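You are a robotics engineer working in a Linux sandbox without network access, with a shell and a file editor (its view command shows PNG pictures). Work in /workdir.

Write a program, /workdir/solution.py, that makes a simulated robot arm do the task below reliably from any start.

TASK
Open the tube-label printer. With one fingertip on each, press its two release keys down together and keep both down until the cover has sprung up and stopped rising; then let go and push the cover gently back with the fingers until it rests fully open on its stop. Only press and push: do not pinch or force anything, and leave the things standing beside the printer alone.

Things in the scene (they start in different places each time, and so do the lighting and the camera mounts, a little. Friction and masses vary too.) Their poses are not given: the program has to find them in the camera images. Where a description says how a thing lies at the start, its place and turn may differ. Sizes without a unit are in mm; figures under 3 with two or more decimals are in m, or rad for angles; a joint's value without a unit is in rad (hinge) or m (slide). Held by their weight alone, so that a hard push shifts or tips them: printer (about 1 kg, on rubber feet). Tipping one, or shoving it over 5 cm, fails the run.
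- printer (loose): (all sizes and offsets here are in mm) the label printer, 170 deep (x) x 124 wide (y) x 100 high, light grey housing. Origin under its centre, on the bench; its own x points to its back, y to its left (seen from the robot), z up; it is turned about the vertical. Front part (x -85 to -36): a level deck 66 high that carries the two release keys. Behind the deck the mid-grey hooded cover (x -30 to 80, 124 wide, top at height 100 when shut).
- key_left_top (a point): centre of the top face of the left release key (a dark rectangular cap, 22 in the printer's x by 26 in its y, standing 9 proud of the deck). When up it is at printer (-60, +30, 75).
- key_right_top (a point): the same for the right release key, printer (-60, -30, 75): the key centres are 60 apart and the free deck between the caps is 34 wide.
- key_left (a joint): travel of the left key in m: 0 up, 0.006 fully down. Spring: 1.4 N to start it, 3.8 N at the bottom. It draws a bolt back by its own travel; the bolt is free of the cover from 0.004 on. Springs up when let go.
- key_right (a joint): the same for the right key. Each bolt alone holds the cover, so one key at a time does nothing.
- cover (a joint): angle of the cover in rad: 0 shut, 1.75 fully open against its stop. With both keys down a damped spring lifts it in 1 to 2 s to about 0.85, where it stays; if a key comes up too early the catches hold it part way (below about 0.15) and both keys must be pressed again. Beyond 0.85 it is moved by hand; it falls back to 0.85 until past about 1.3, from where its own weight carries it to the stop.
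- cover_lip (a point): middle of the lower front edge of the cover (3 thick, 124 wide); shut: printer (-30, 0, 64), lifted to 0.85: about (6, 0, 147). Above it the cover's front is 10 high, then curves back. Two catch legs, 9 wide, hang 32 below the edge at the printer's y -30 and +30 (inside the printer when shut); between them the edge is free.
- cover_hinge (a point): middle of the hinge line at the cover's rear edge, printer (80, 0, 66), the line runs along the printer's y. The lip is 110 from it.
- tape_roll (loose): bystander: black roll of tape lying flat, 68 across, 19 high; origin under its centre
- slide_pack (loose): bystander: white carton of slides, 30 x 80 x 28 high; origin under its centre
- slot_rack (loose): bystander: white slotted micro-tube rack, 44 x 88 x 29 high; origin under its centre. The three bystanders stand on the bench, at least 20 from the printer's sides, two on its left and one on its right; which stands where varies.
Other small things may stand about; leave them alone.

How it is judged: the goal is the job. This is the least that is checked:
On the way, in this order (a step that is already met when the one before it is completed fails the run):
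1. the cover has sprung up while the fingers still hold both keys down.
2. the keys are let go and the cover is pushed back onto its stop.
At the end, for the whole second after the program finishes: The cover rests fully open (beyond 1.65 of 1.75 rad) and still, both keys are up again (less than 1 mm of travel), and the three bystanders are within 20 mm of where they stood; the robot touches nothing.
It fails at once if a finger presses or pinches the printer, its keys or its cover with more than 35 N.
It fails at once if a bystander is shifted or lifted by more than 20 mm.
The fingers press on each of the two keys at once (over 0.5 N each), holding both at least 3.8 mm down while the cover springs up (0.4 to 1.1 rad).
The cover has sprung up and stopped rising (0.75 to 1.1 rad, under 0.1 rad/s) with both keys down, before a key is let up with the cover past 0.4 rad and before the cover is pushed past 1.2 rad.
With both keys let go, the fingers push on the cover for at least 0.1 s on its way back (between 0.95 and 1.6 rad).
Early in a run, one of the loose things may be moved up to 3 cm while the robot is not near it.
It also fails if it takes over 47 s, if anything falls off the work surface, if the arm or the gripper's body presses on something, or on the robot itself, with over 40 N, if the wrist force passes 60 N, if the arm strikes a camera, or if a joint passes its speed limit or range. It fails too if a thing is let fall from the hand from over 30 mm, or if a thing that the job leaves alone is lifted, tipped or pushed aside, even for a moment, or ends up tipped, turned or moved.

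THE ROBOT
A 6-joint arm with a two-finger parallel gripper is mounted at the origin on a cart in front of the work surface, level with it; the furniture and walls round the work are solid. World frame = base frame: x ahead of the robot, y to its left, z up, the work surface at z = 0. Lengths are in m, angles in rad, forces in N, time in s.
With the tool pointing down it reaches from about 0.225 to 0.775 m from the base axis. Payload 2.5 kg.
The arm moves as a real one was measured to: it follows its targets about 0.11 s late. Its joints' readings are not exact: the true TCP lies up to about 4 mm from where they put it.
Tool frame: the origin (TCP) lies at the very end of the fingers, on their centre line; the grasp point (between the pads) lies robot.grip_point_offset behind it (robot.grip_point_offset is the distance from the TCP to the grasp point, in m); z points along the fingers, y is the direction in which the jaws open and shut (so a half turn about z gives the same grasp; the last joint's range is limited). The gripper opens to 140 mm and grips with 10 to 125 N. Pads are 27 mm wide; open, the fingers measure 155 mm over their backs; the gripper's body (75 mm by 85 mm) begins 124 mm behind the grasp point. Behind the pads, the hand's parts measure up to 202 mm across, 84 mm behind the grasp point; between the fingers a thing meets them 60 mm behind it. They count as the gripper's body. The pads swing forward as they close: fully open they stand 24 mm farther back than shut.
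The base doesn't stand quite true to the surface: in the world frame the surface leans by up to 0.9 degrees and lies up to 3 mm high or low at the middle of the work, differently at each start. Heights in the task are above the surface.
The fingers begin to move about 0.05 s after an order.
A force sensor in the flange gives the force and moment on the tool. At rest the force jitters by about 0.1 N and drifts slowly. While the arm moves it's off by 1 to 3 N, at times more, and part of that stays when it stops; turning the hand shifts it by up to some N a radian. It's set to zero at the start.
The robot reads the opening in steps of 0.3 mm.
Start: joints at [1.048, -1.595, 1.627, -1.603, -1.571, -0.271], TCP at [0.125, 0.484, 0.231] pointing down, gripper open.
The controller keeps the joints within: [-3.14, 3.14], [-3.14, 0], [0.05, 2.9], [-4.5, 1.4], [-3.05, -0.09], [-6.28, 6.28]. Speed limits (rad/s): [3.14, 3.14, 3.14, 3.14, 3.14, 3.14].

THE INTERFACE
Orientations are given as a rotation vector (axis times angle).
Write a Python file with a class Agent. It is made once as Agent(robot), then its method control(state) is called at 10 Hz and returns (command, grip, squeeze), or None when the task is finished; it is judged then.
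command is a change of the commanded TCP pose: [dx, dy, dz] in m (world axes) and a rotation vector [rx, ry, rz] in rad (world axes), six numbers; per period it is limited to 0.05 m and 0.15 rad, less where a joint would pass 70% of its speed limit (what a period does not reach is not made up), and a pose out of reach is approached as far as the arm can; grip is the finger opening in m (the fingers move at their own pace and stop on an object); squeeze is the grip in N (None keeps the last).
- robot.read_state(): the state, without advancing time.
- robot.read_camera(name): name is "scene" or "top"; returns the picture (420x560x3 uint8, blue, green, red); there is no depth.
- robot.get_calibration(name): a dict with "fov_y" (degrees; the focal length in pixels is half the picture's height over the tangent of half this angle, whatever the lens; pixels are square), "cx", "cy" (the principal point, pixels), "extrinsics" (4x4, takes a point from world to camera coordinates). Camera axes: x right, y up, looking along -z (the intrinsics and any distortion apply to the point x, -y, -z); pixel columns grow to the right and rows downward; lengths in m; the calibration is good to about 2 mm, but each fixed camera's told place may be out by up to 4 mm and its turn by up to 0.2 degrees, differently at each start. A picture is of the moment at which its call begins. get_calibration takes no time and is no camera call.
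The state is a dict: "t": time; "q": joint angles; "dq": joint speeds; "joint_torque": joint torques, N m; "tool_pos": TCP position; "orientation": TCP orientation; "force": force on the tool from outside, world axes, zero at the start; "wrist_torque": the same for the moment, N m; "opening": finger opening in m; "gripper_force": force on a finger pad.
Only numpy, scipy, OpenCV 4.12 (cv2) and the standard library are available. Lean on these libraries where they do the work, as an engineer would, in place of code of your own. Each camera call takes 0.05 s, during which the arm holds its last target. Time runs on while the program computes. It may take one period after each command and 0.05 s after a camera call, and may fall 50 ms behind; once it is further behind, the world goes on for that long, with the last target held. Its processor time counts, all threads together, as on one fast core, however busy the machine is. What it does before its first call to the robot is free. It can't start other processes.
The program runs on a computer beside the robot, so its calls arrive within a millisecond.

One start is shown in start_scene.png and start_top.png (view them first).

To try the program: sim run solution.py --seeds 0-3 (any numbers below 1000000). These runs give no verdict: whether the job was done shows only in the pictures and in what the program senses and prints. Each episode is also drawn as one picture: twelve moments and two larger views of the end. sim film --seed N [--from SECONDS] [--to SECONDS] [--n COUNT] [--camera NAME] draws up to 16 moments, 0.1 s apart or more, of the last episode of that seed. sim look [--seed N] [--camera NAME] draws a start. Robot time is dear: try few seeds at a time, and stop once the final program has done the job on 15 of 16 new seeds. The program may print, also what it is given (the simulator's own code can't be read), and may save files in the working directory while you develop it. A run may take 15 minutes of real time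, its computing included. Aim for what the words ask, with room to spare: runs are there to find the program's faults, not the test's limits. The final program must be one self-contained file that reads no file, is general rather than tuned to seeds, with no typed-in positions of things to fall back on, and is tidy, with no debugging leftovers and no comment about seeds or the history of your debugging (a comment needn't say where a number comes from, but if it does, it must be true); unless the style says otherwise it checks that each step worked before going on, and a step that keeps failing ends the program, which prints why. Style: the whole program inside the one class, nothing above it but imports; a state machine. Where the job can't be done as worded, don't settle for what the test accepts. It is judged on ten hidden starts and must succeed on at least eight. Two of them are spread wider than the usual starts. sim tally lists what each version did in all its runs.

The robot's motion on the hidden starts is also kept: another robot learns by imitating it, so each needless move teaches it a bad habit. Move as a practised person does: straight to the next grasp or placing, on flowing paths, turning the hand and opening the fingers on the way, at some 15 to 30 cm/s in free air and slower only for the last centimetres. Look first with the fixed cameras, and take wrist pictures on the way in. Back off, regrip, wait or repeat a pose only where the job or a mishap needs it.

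View /workdir/start_scene.png

View /workdir/start_top.png

```bash
cd /workdir; ls -la; sim --help; sim run --help; sim look --help; sim film --help; python3 -V; nproc
```

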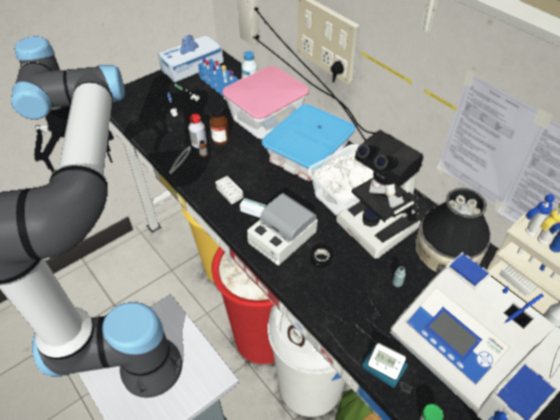

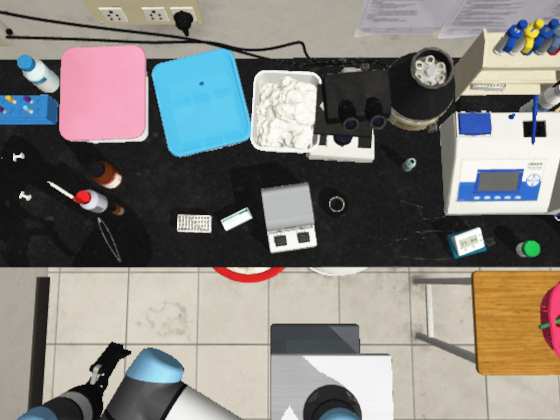

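```text
total 664
drwxr-xr-x  3 agent agent   4096 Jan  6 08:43 .
drwxr-xr-x 23 root  root    4096 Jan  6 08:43 ..
drwxr-xr-x  2 agent agent   4096 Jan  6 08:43 pics
-rw-r--r--  1 agent agent 343880 Jan  1  1970 start_scene.png
-rw-r--r--  1 agent agent 320340 Jan  1  1970 start_top.png
usage: sim [-h] {run,look,film,tally} ...

positional arguments:
  {run,look,film,tally}

options:
  -h, --help            show this help message and exit
usage: sim run [-h] [--seeds SEEDS] [--film] program

positional arguments:
  program

options:
  -h, --help     show this help message and exit
  --seeds SEEDS
  --film
usage: sim look [-h] [--seed SEED] [--camera CAMERA]

options:
  -h, --help       show this help message and exit
  --seed SEED
  --camera CAMERA
usage: sim film [-h] [--seed SEED] [--from START] [--to STOP] [--n N]
                [--camera CAMERA]

options:
  -h, --help       show this help message and exit
  --seed SEED
  --from START
  --to STOP
  --n N
  --camera CAMERA
Python 3.13.15
4
```

```bash
cd /workdir; mkdir -p dev data; cat > dev/grab.py <<'E'
import numpy as np, cv2, pickle, time, os
class Agent:
    def __init__(s, robot):
        s.r=robot
        d={}
        for n in ("scene","top"):
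            d[n]=robot.read_camera(n); d[n+"_cal"]=robot.get_calibration(n)
        d["state"]=robot.read_state()
        k=len(os.listdir("/workdir/data"))
        pickle.dump(d,open(f"/workdir/data/s{k:02d}.pkl","wb"))
        print(k,d["scene_cal"],d["top_cal"],d["state"],[a for a in dir(robot) if a[0]!='_'],robot.grip_point_offset)
    def control(s,state): return None
E
time sim run dev/grab.py --seeds 0; ls pics data; sim look --seed 1 --camera top; sim tally
```

```text
seed 0: ran (1.4 s)
  peaks (forces smoothed over 0.04 s; joint_speed as a share of its limit): {'wrist_N': 0.01, 'joint_speed': 0.0}
  printed:
    0 {'fov_y': 44.368171030245946, 'cx': 277.56607687485234, 'cy': 209.3103717616949, 'extrinsics': array([[ 0.76162694, -0.6474325 , -0.02748738, -0.31470608],
           [ 0.49951826,  0.55954503,  0.66135533, -0.36914039],
           [-0.41280251, -0.51743648,  0.74956892, -1.25717368],
           [ 0.        ,  0.        ,  0.        ,  1.        ]])} {'fov_y': 45.31254466663011, 'cx': 276.79521670337243, 'cy': 209.00098945393086, 'extrinsics': array([[ 0.00405088, -0.99997337, -0.00606976,  0.14003545],
           [ 0.98954918,  0.00313361,  0.14416172, -0.54519726],
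           [-0.14413886, -0.00659031,  0.98953553, -1.31182192],
           [ 0.        ,  0.        ,  0.        ,  1.        ]])} {'t': 0.1, 'q': array([ 1.047696, -1.5945  ,  1.6272  , -1.6035  , -1.5708  , -0.271296]), 'dq': array([-0.0002187 , -0.00091191,  0.00084265, -0.00037584,  0.00033393,
           -0.00017622]), 'joint_torque': array([ 2.19310069e-02, -2.26614768e+01, -2.37115150e+01, -2.64454049e+00,
           -1.03648723e-02,  8.21993937e-03]), 'tool_pos': array([0.12457163, 0.48424205, 0.23119886]), 'orientation': array([2.48280267e+00, 1.92491108e+00, 7.52455157e-06]), 'force': array([-0.01480729, -0.17850492,  0.0814308 ]), 'wrist_torque': array([ 0.00948319, -0.00304553,  0.00665613]), 'gripper_force': 0.0, 'opening': 0.140007} ['IKError', 'get_calibration', 'grip_point_offset', 'read_camera', 'read_state'] 0.0188
1 run
data:
s00.pkl

pics:
picture: /workdir/pics/look_1.png
version 1, dev/grab.py: 1 runs, on seeds 0; peak wrist force 0 N, highest fall 0 mm, largest shift of a thing to be left alone 0 mm
The program as it stands hasn't run.

real	0m13.021s
user	0m0.034s
sys	0m0.000s
```

```bash
cd /workdir; for s in 2 3 4 5 6 7 8 9 10 11 12; do sim look --seed $s --camera top; done; ls pics; python3 -c "
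import cv2;print(cv2.imread('pics/look_1.png').shape)
import pickle
d=pickle.load(open('data/s00.pkl','rb'))
import numpy as np
a=cv2.resize(d['top'][130:290,180:380],None,fx=5,fy=5,interpolation=cv2.INTER_CUBIC)
b=cv2.resize(d['scene'][150:310,180:380],None,fx=5,fy=5,interpolation=cv2.INTER_CUBIC)
cv2.imwrite('pics/z.png',np.hstack([a,b]))"
```

View /workdir/pics/z.png

View /workdir/pics/look_1.png

```text
picture: /workdir/pics/look_2.png
picture: /workdir/pics/look_3.png
picture: /workdir/pics/look_4.png
picture: /workdir/pics/look_5.png
picture: /workdir/pics/look_6.png
picture: /workdir/pics/look_7.png
picture: /workdir/pics/look_8.png
picture: /workdir/pics/look_9.png
picture: /workdir/pics/look_10.png
picture: /workdir/pics/look_11.png
picture: /workdir/pics/look_12.png
look_1.png
look_10.png
look_11.png
look_12.png
look_2.png
look_3.png
look_4.png
look_5.png
look_6.png
look_7.png
look_8.png
look_9.png
(420, 560, 3)
```

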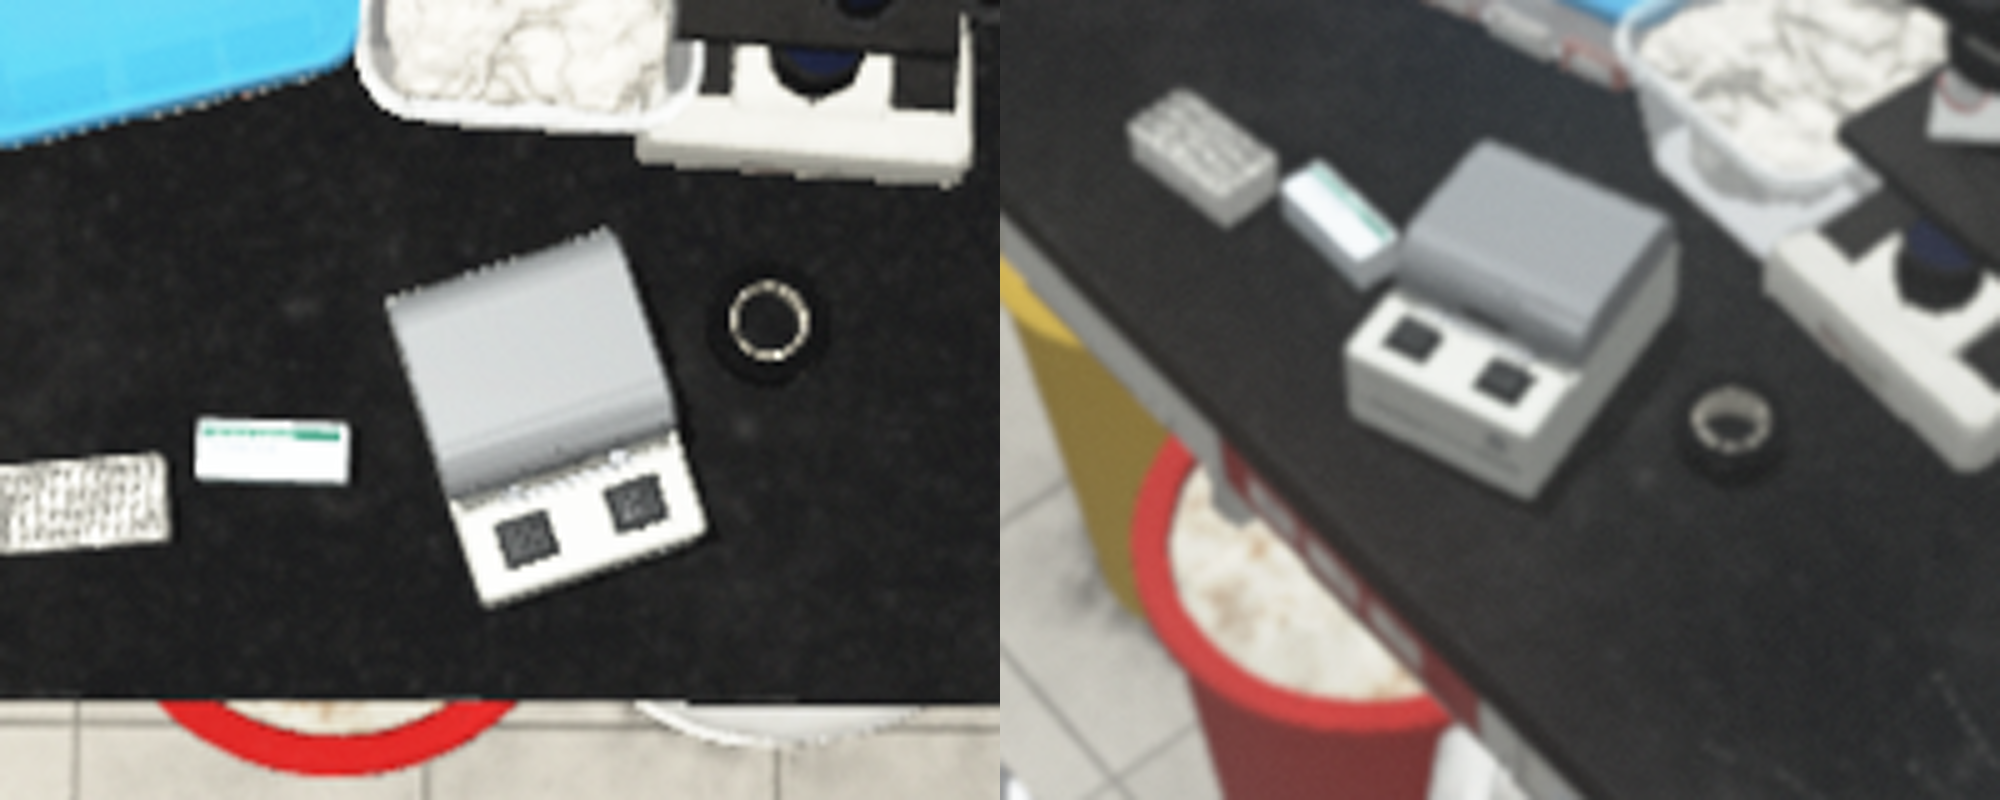

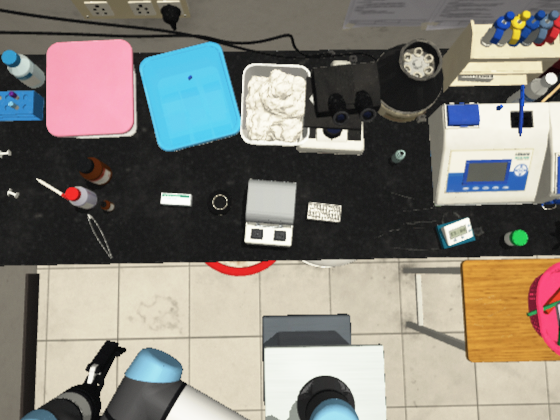

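```bash
cd /workdir; python3 -c "
import cv2,numpy as np
ims=[cv2.resize(cv2.imread(f'pics/look_{i}.png')[100:290,150:400],None,fx=2,fy=2,interpolation=cv2.INTER_CUBIC) for i in range(1,13)]
cv2.imwrite('pics/z.png',np.vstack([np.hstack(ims[i:i+4]) for i in (0,4,8)]))"
```

View /workdir/pics/z.png

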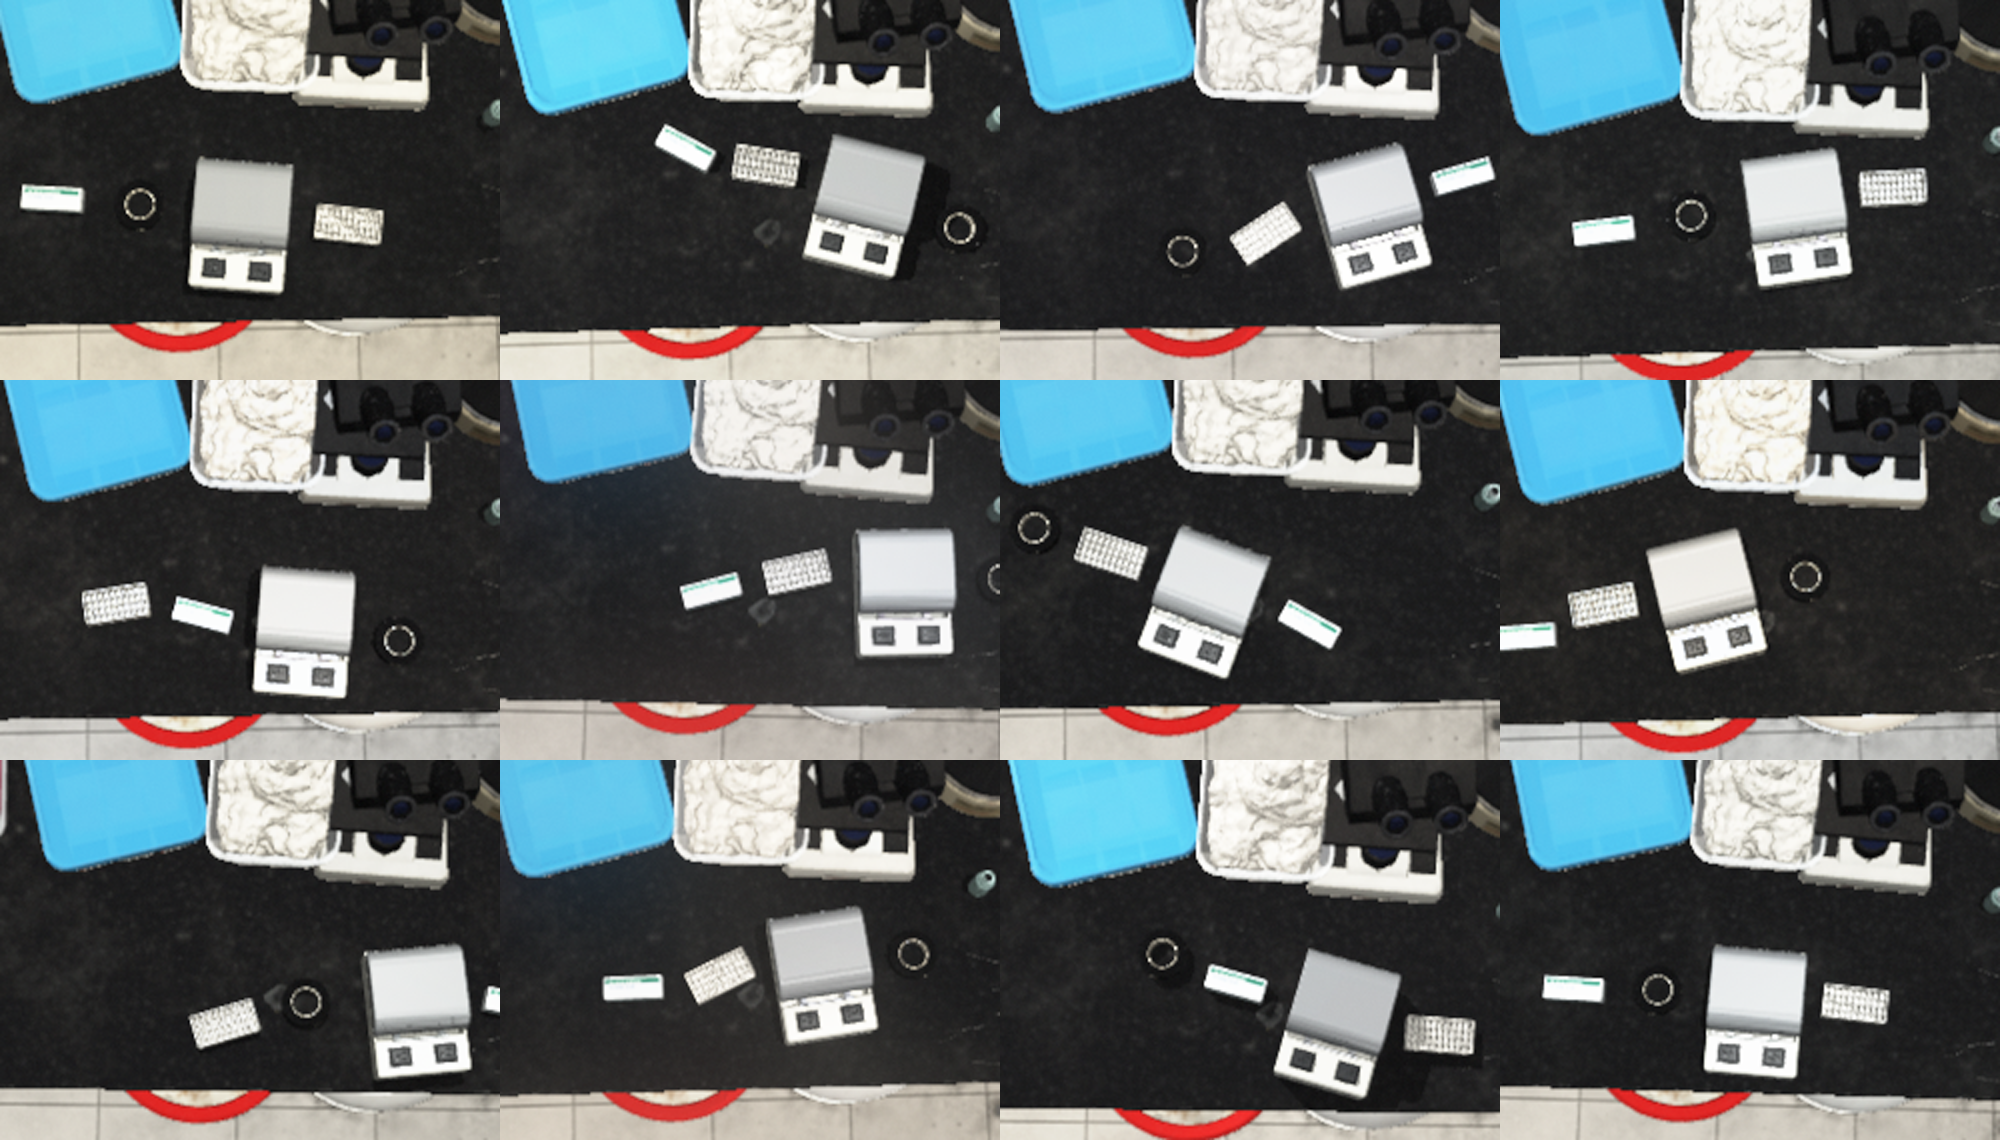

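```bash
cd /workdir; for s in 1 2 3 4 5 6 7 8 9 10 11 12; do cp pics/look_$s.png data/top_$s.png; done; for s in 2 6 7 8 9 11; do sim look --seed $s --camera scene >/dev/null; cp pics/look_$s.png data/scene_$s.png; done
cat > dev/det.py <<'E'
import numpy as np, cv2, pickle, time
d=pickle.load(open('data/s00.pkl','rb'))
def proj(cal,P):
    E=cal['extrinsics']; c=P@E[:3,:3].T+E[:3,3]; f=210/np.tan(np.radians(cal['fov_y'])/2)
    return np.stack([cal['cx']+f*c[...,0]/-c[...,2], cal['cy']-f*c[...,1]/-c[...,2]],-1)
def back(cal,uv,z):
    E=cal['extrinsics'];f=210/np.tan(np.radians(cal['fov_y'])/2)
    r=E[:3,:3].T@np.array([(uv[0]-cal['cx'])/f,-(uv[1]-cal['cy'])/f,-1]);o=-E[:3,:3].T@E[:3,3]
    return o+r*(z-o[2])/r[2]
def tri(a,b):
    A=np.zeros((3,3));B=np.zeros(3)
    for cal,uv in((d['top_cal'],a),(d['scene_cal'],b)):
        o=back(cal,uv,0);r=back(cal,uv,1)-o;r/=np.linalg.norm(r);M=np.eye(3)-np.outer(r,r);A+=M;B+=M@o
    return np.linalg.solve(A,B)
if __name__=="__main__":
    for n in('top','scene'):
        E=d[n+'_cal']['extrinsics'];print(-E[:3,:3].T@E[:3,3])
    print(tri((180+527/5-.5,130+538/5-.5),(180+413/5-.5,150+338/5-.5)),tri((180+636/5-.5,130+502/5-.5),(180+505/5-.5,150+381/5-.5)))
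    print(back(d['top_cal'],(340,166),0),back(d['top_cal'],(300,270),0),[back(d['top_cal'],(350,128),z) for z in(.25,.3,.35)])
    ims=[cv2.resize(cv2.imread(f'data/scene_{i}.png')[130:300,190:390],None,fx=3,fy=3,interpolation=cv2.INTER_CUBIC) for i in (2,6,7,8,9,11)]
    cv2.imwrite('pics/z.png',np.vstack([np.hstack(ims[i:i+3]) for i in (0,3)]))
E
python3 dev/det.py
```

View /workdir/pics/z.png

```text
[0.34984772 0.13309483 1.37754095]
[-0.09488346 -0.64770781  1.17782084]
[0.46436669 0.12149712 0.07194397] [0.48380347 0.06451664 0.06959275]
[ 0.67272789 -0.03419923  0.        ] [0.38314296 0.07851249 0.        ] [array([ 0.70429927, -0.02825794,  0.25      ]), array([ 0.68858137, -0.02110286,  0.3       ]), array([ 0.67286347, -0.01394779,  0.35      ])]
```

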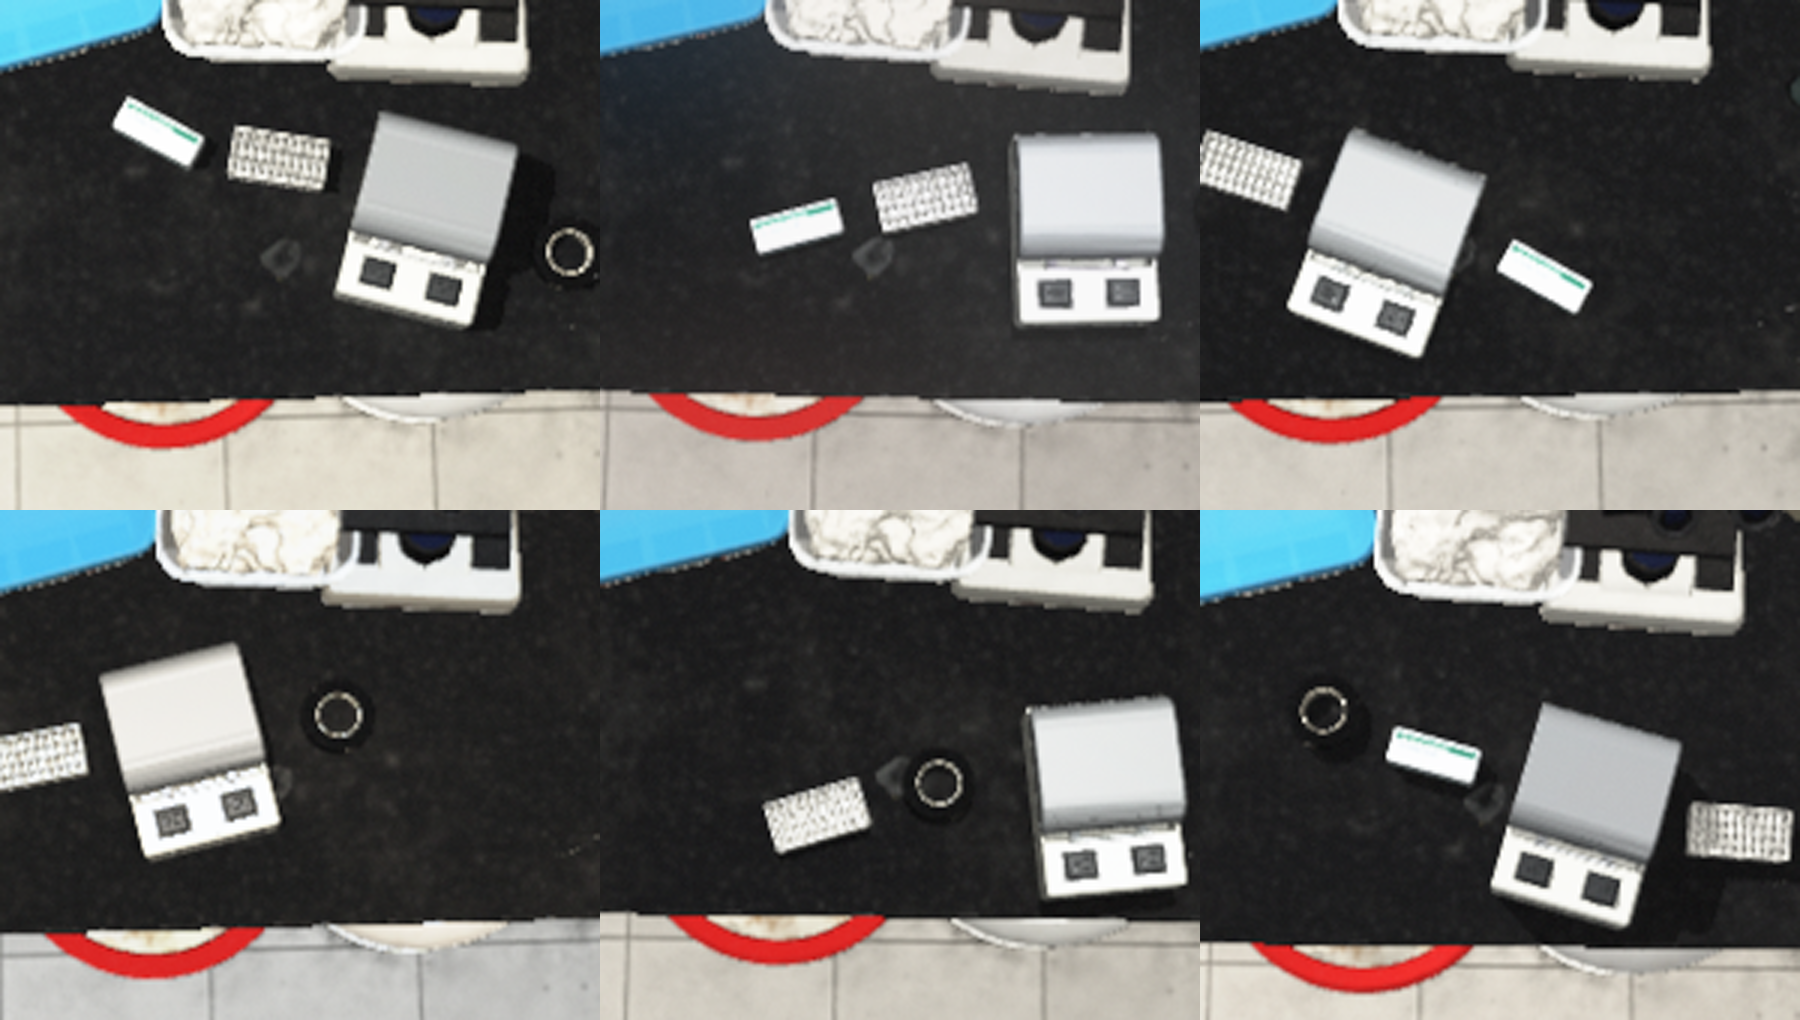

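```bash
cd /workdir; sim look --seed 2 --camera scene; ls -lat pics | head -12; md5sum pics/look_2.png data/top_2.png data/scene_2.png
```

```text
picture: /workdir/pics/look_19.png
total 7988
-rw-r--r-- 1 agent agent  348429 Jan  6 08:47 look_19.png
drwxr-xr-x 2 agent agent    4096 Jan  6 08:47 .
-rw-r--r-- 1 agent agent 1870023 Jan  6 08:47 z.png
-rw-r--r-- 1 agent agent  344321 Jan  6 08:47 look_18.png
-rw-r--r-- 1 agent agent  348039 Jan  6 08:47 look_17.png
-rw-r--r-- 1 agent agent  337013 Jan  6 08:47 look_16.png
-rw-r--r-- 1 agent agent  339349 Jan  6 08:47 look_15.png
-rw-r--r-- 1 agent agent  340304 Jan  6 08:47 look_14.png
-rw-r--r-- 1 agent agent  348429 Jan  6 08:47 look_13.png
-rw-r--r-- 1 agent agent  322566 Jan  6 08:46 look_12.png
-rw-r--r-- 1 agent agent  320173 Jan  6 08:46 look_11.png
7ad0c21ab298a9a2bee22484c4865585  pics/look_2.png
7ad0c21ab298a9a2bee22484c4865585  data/top_2.png
7ad0c21ab298a9a2bee22484c4865585  data/scene_2.png
```

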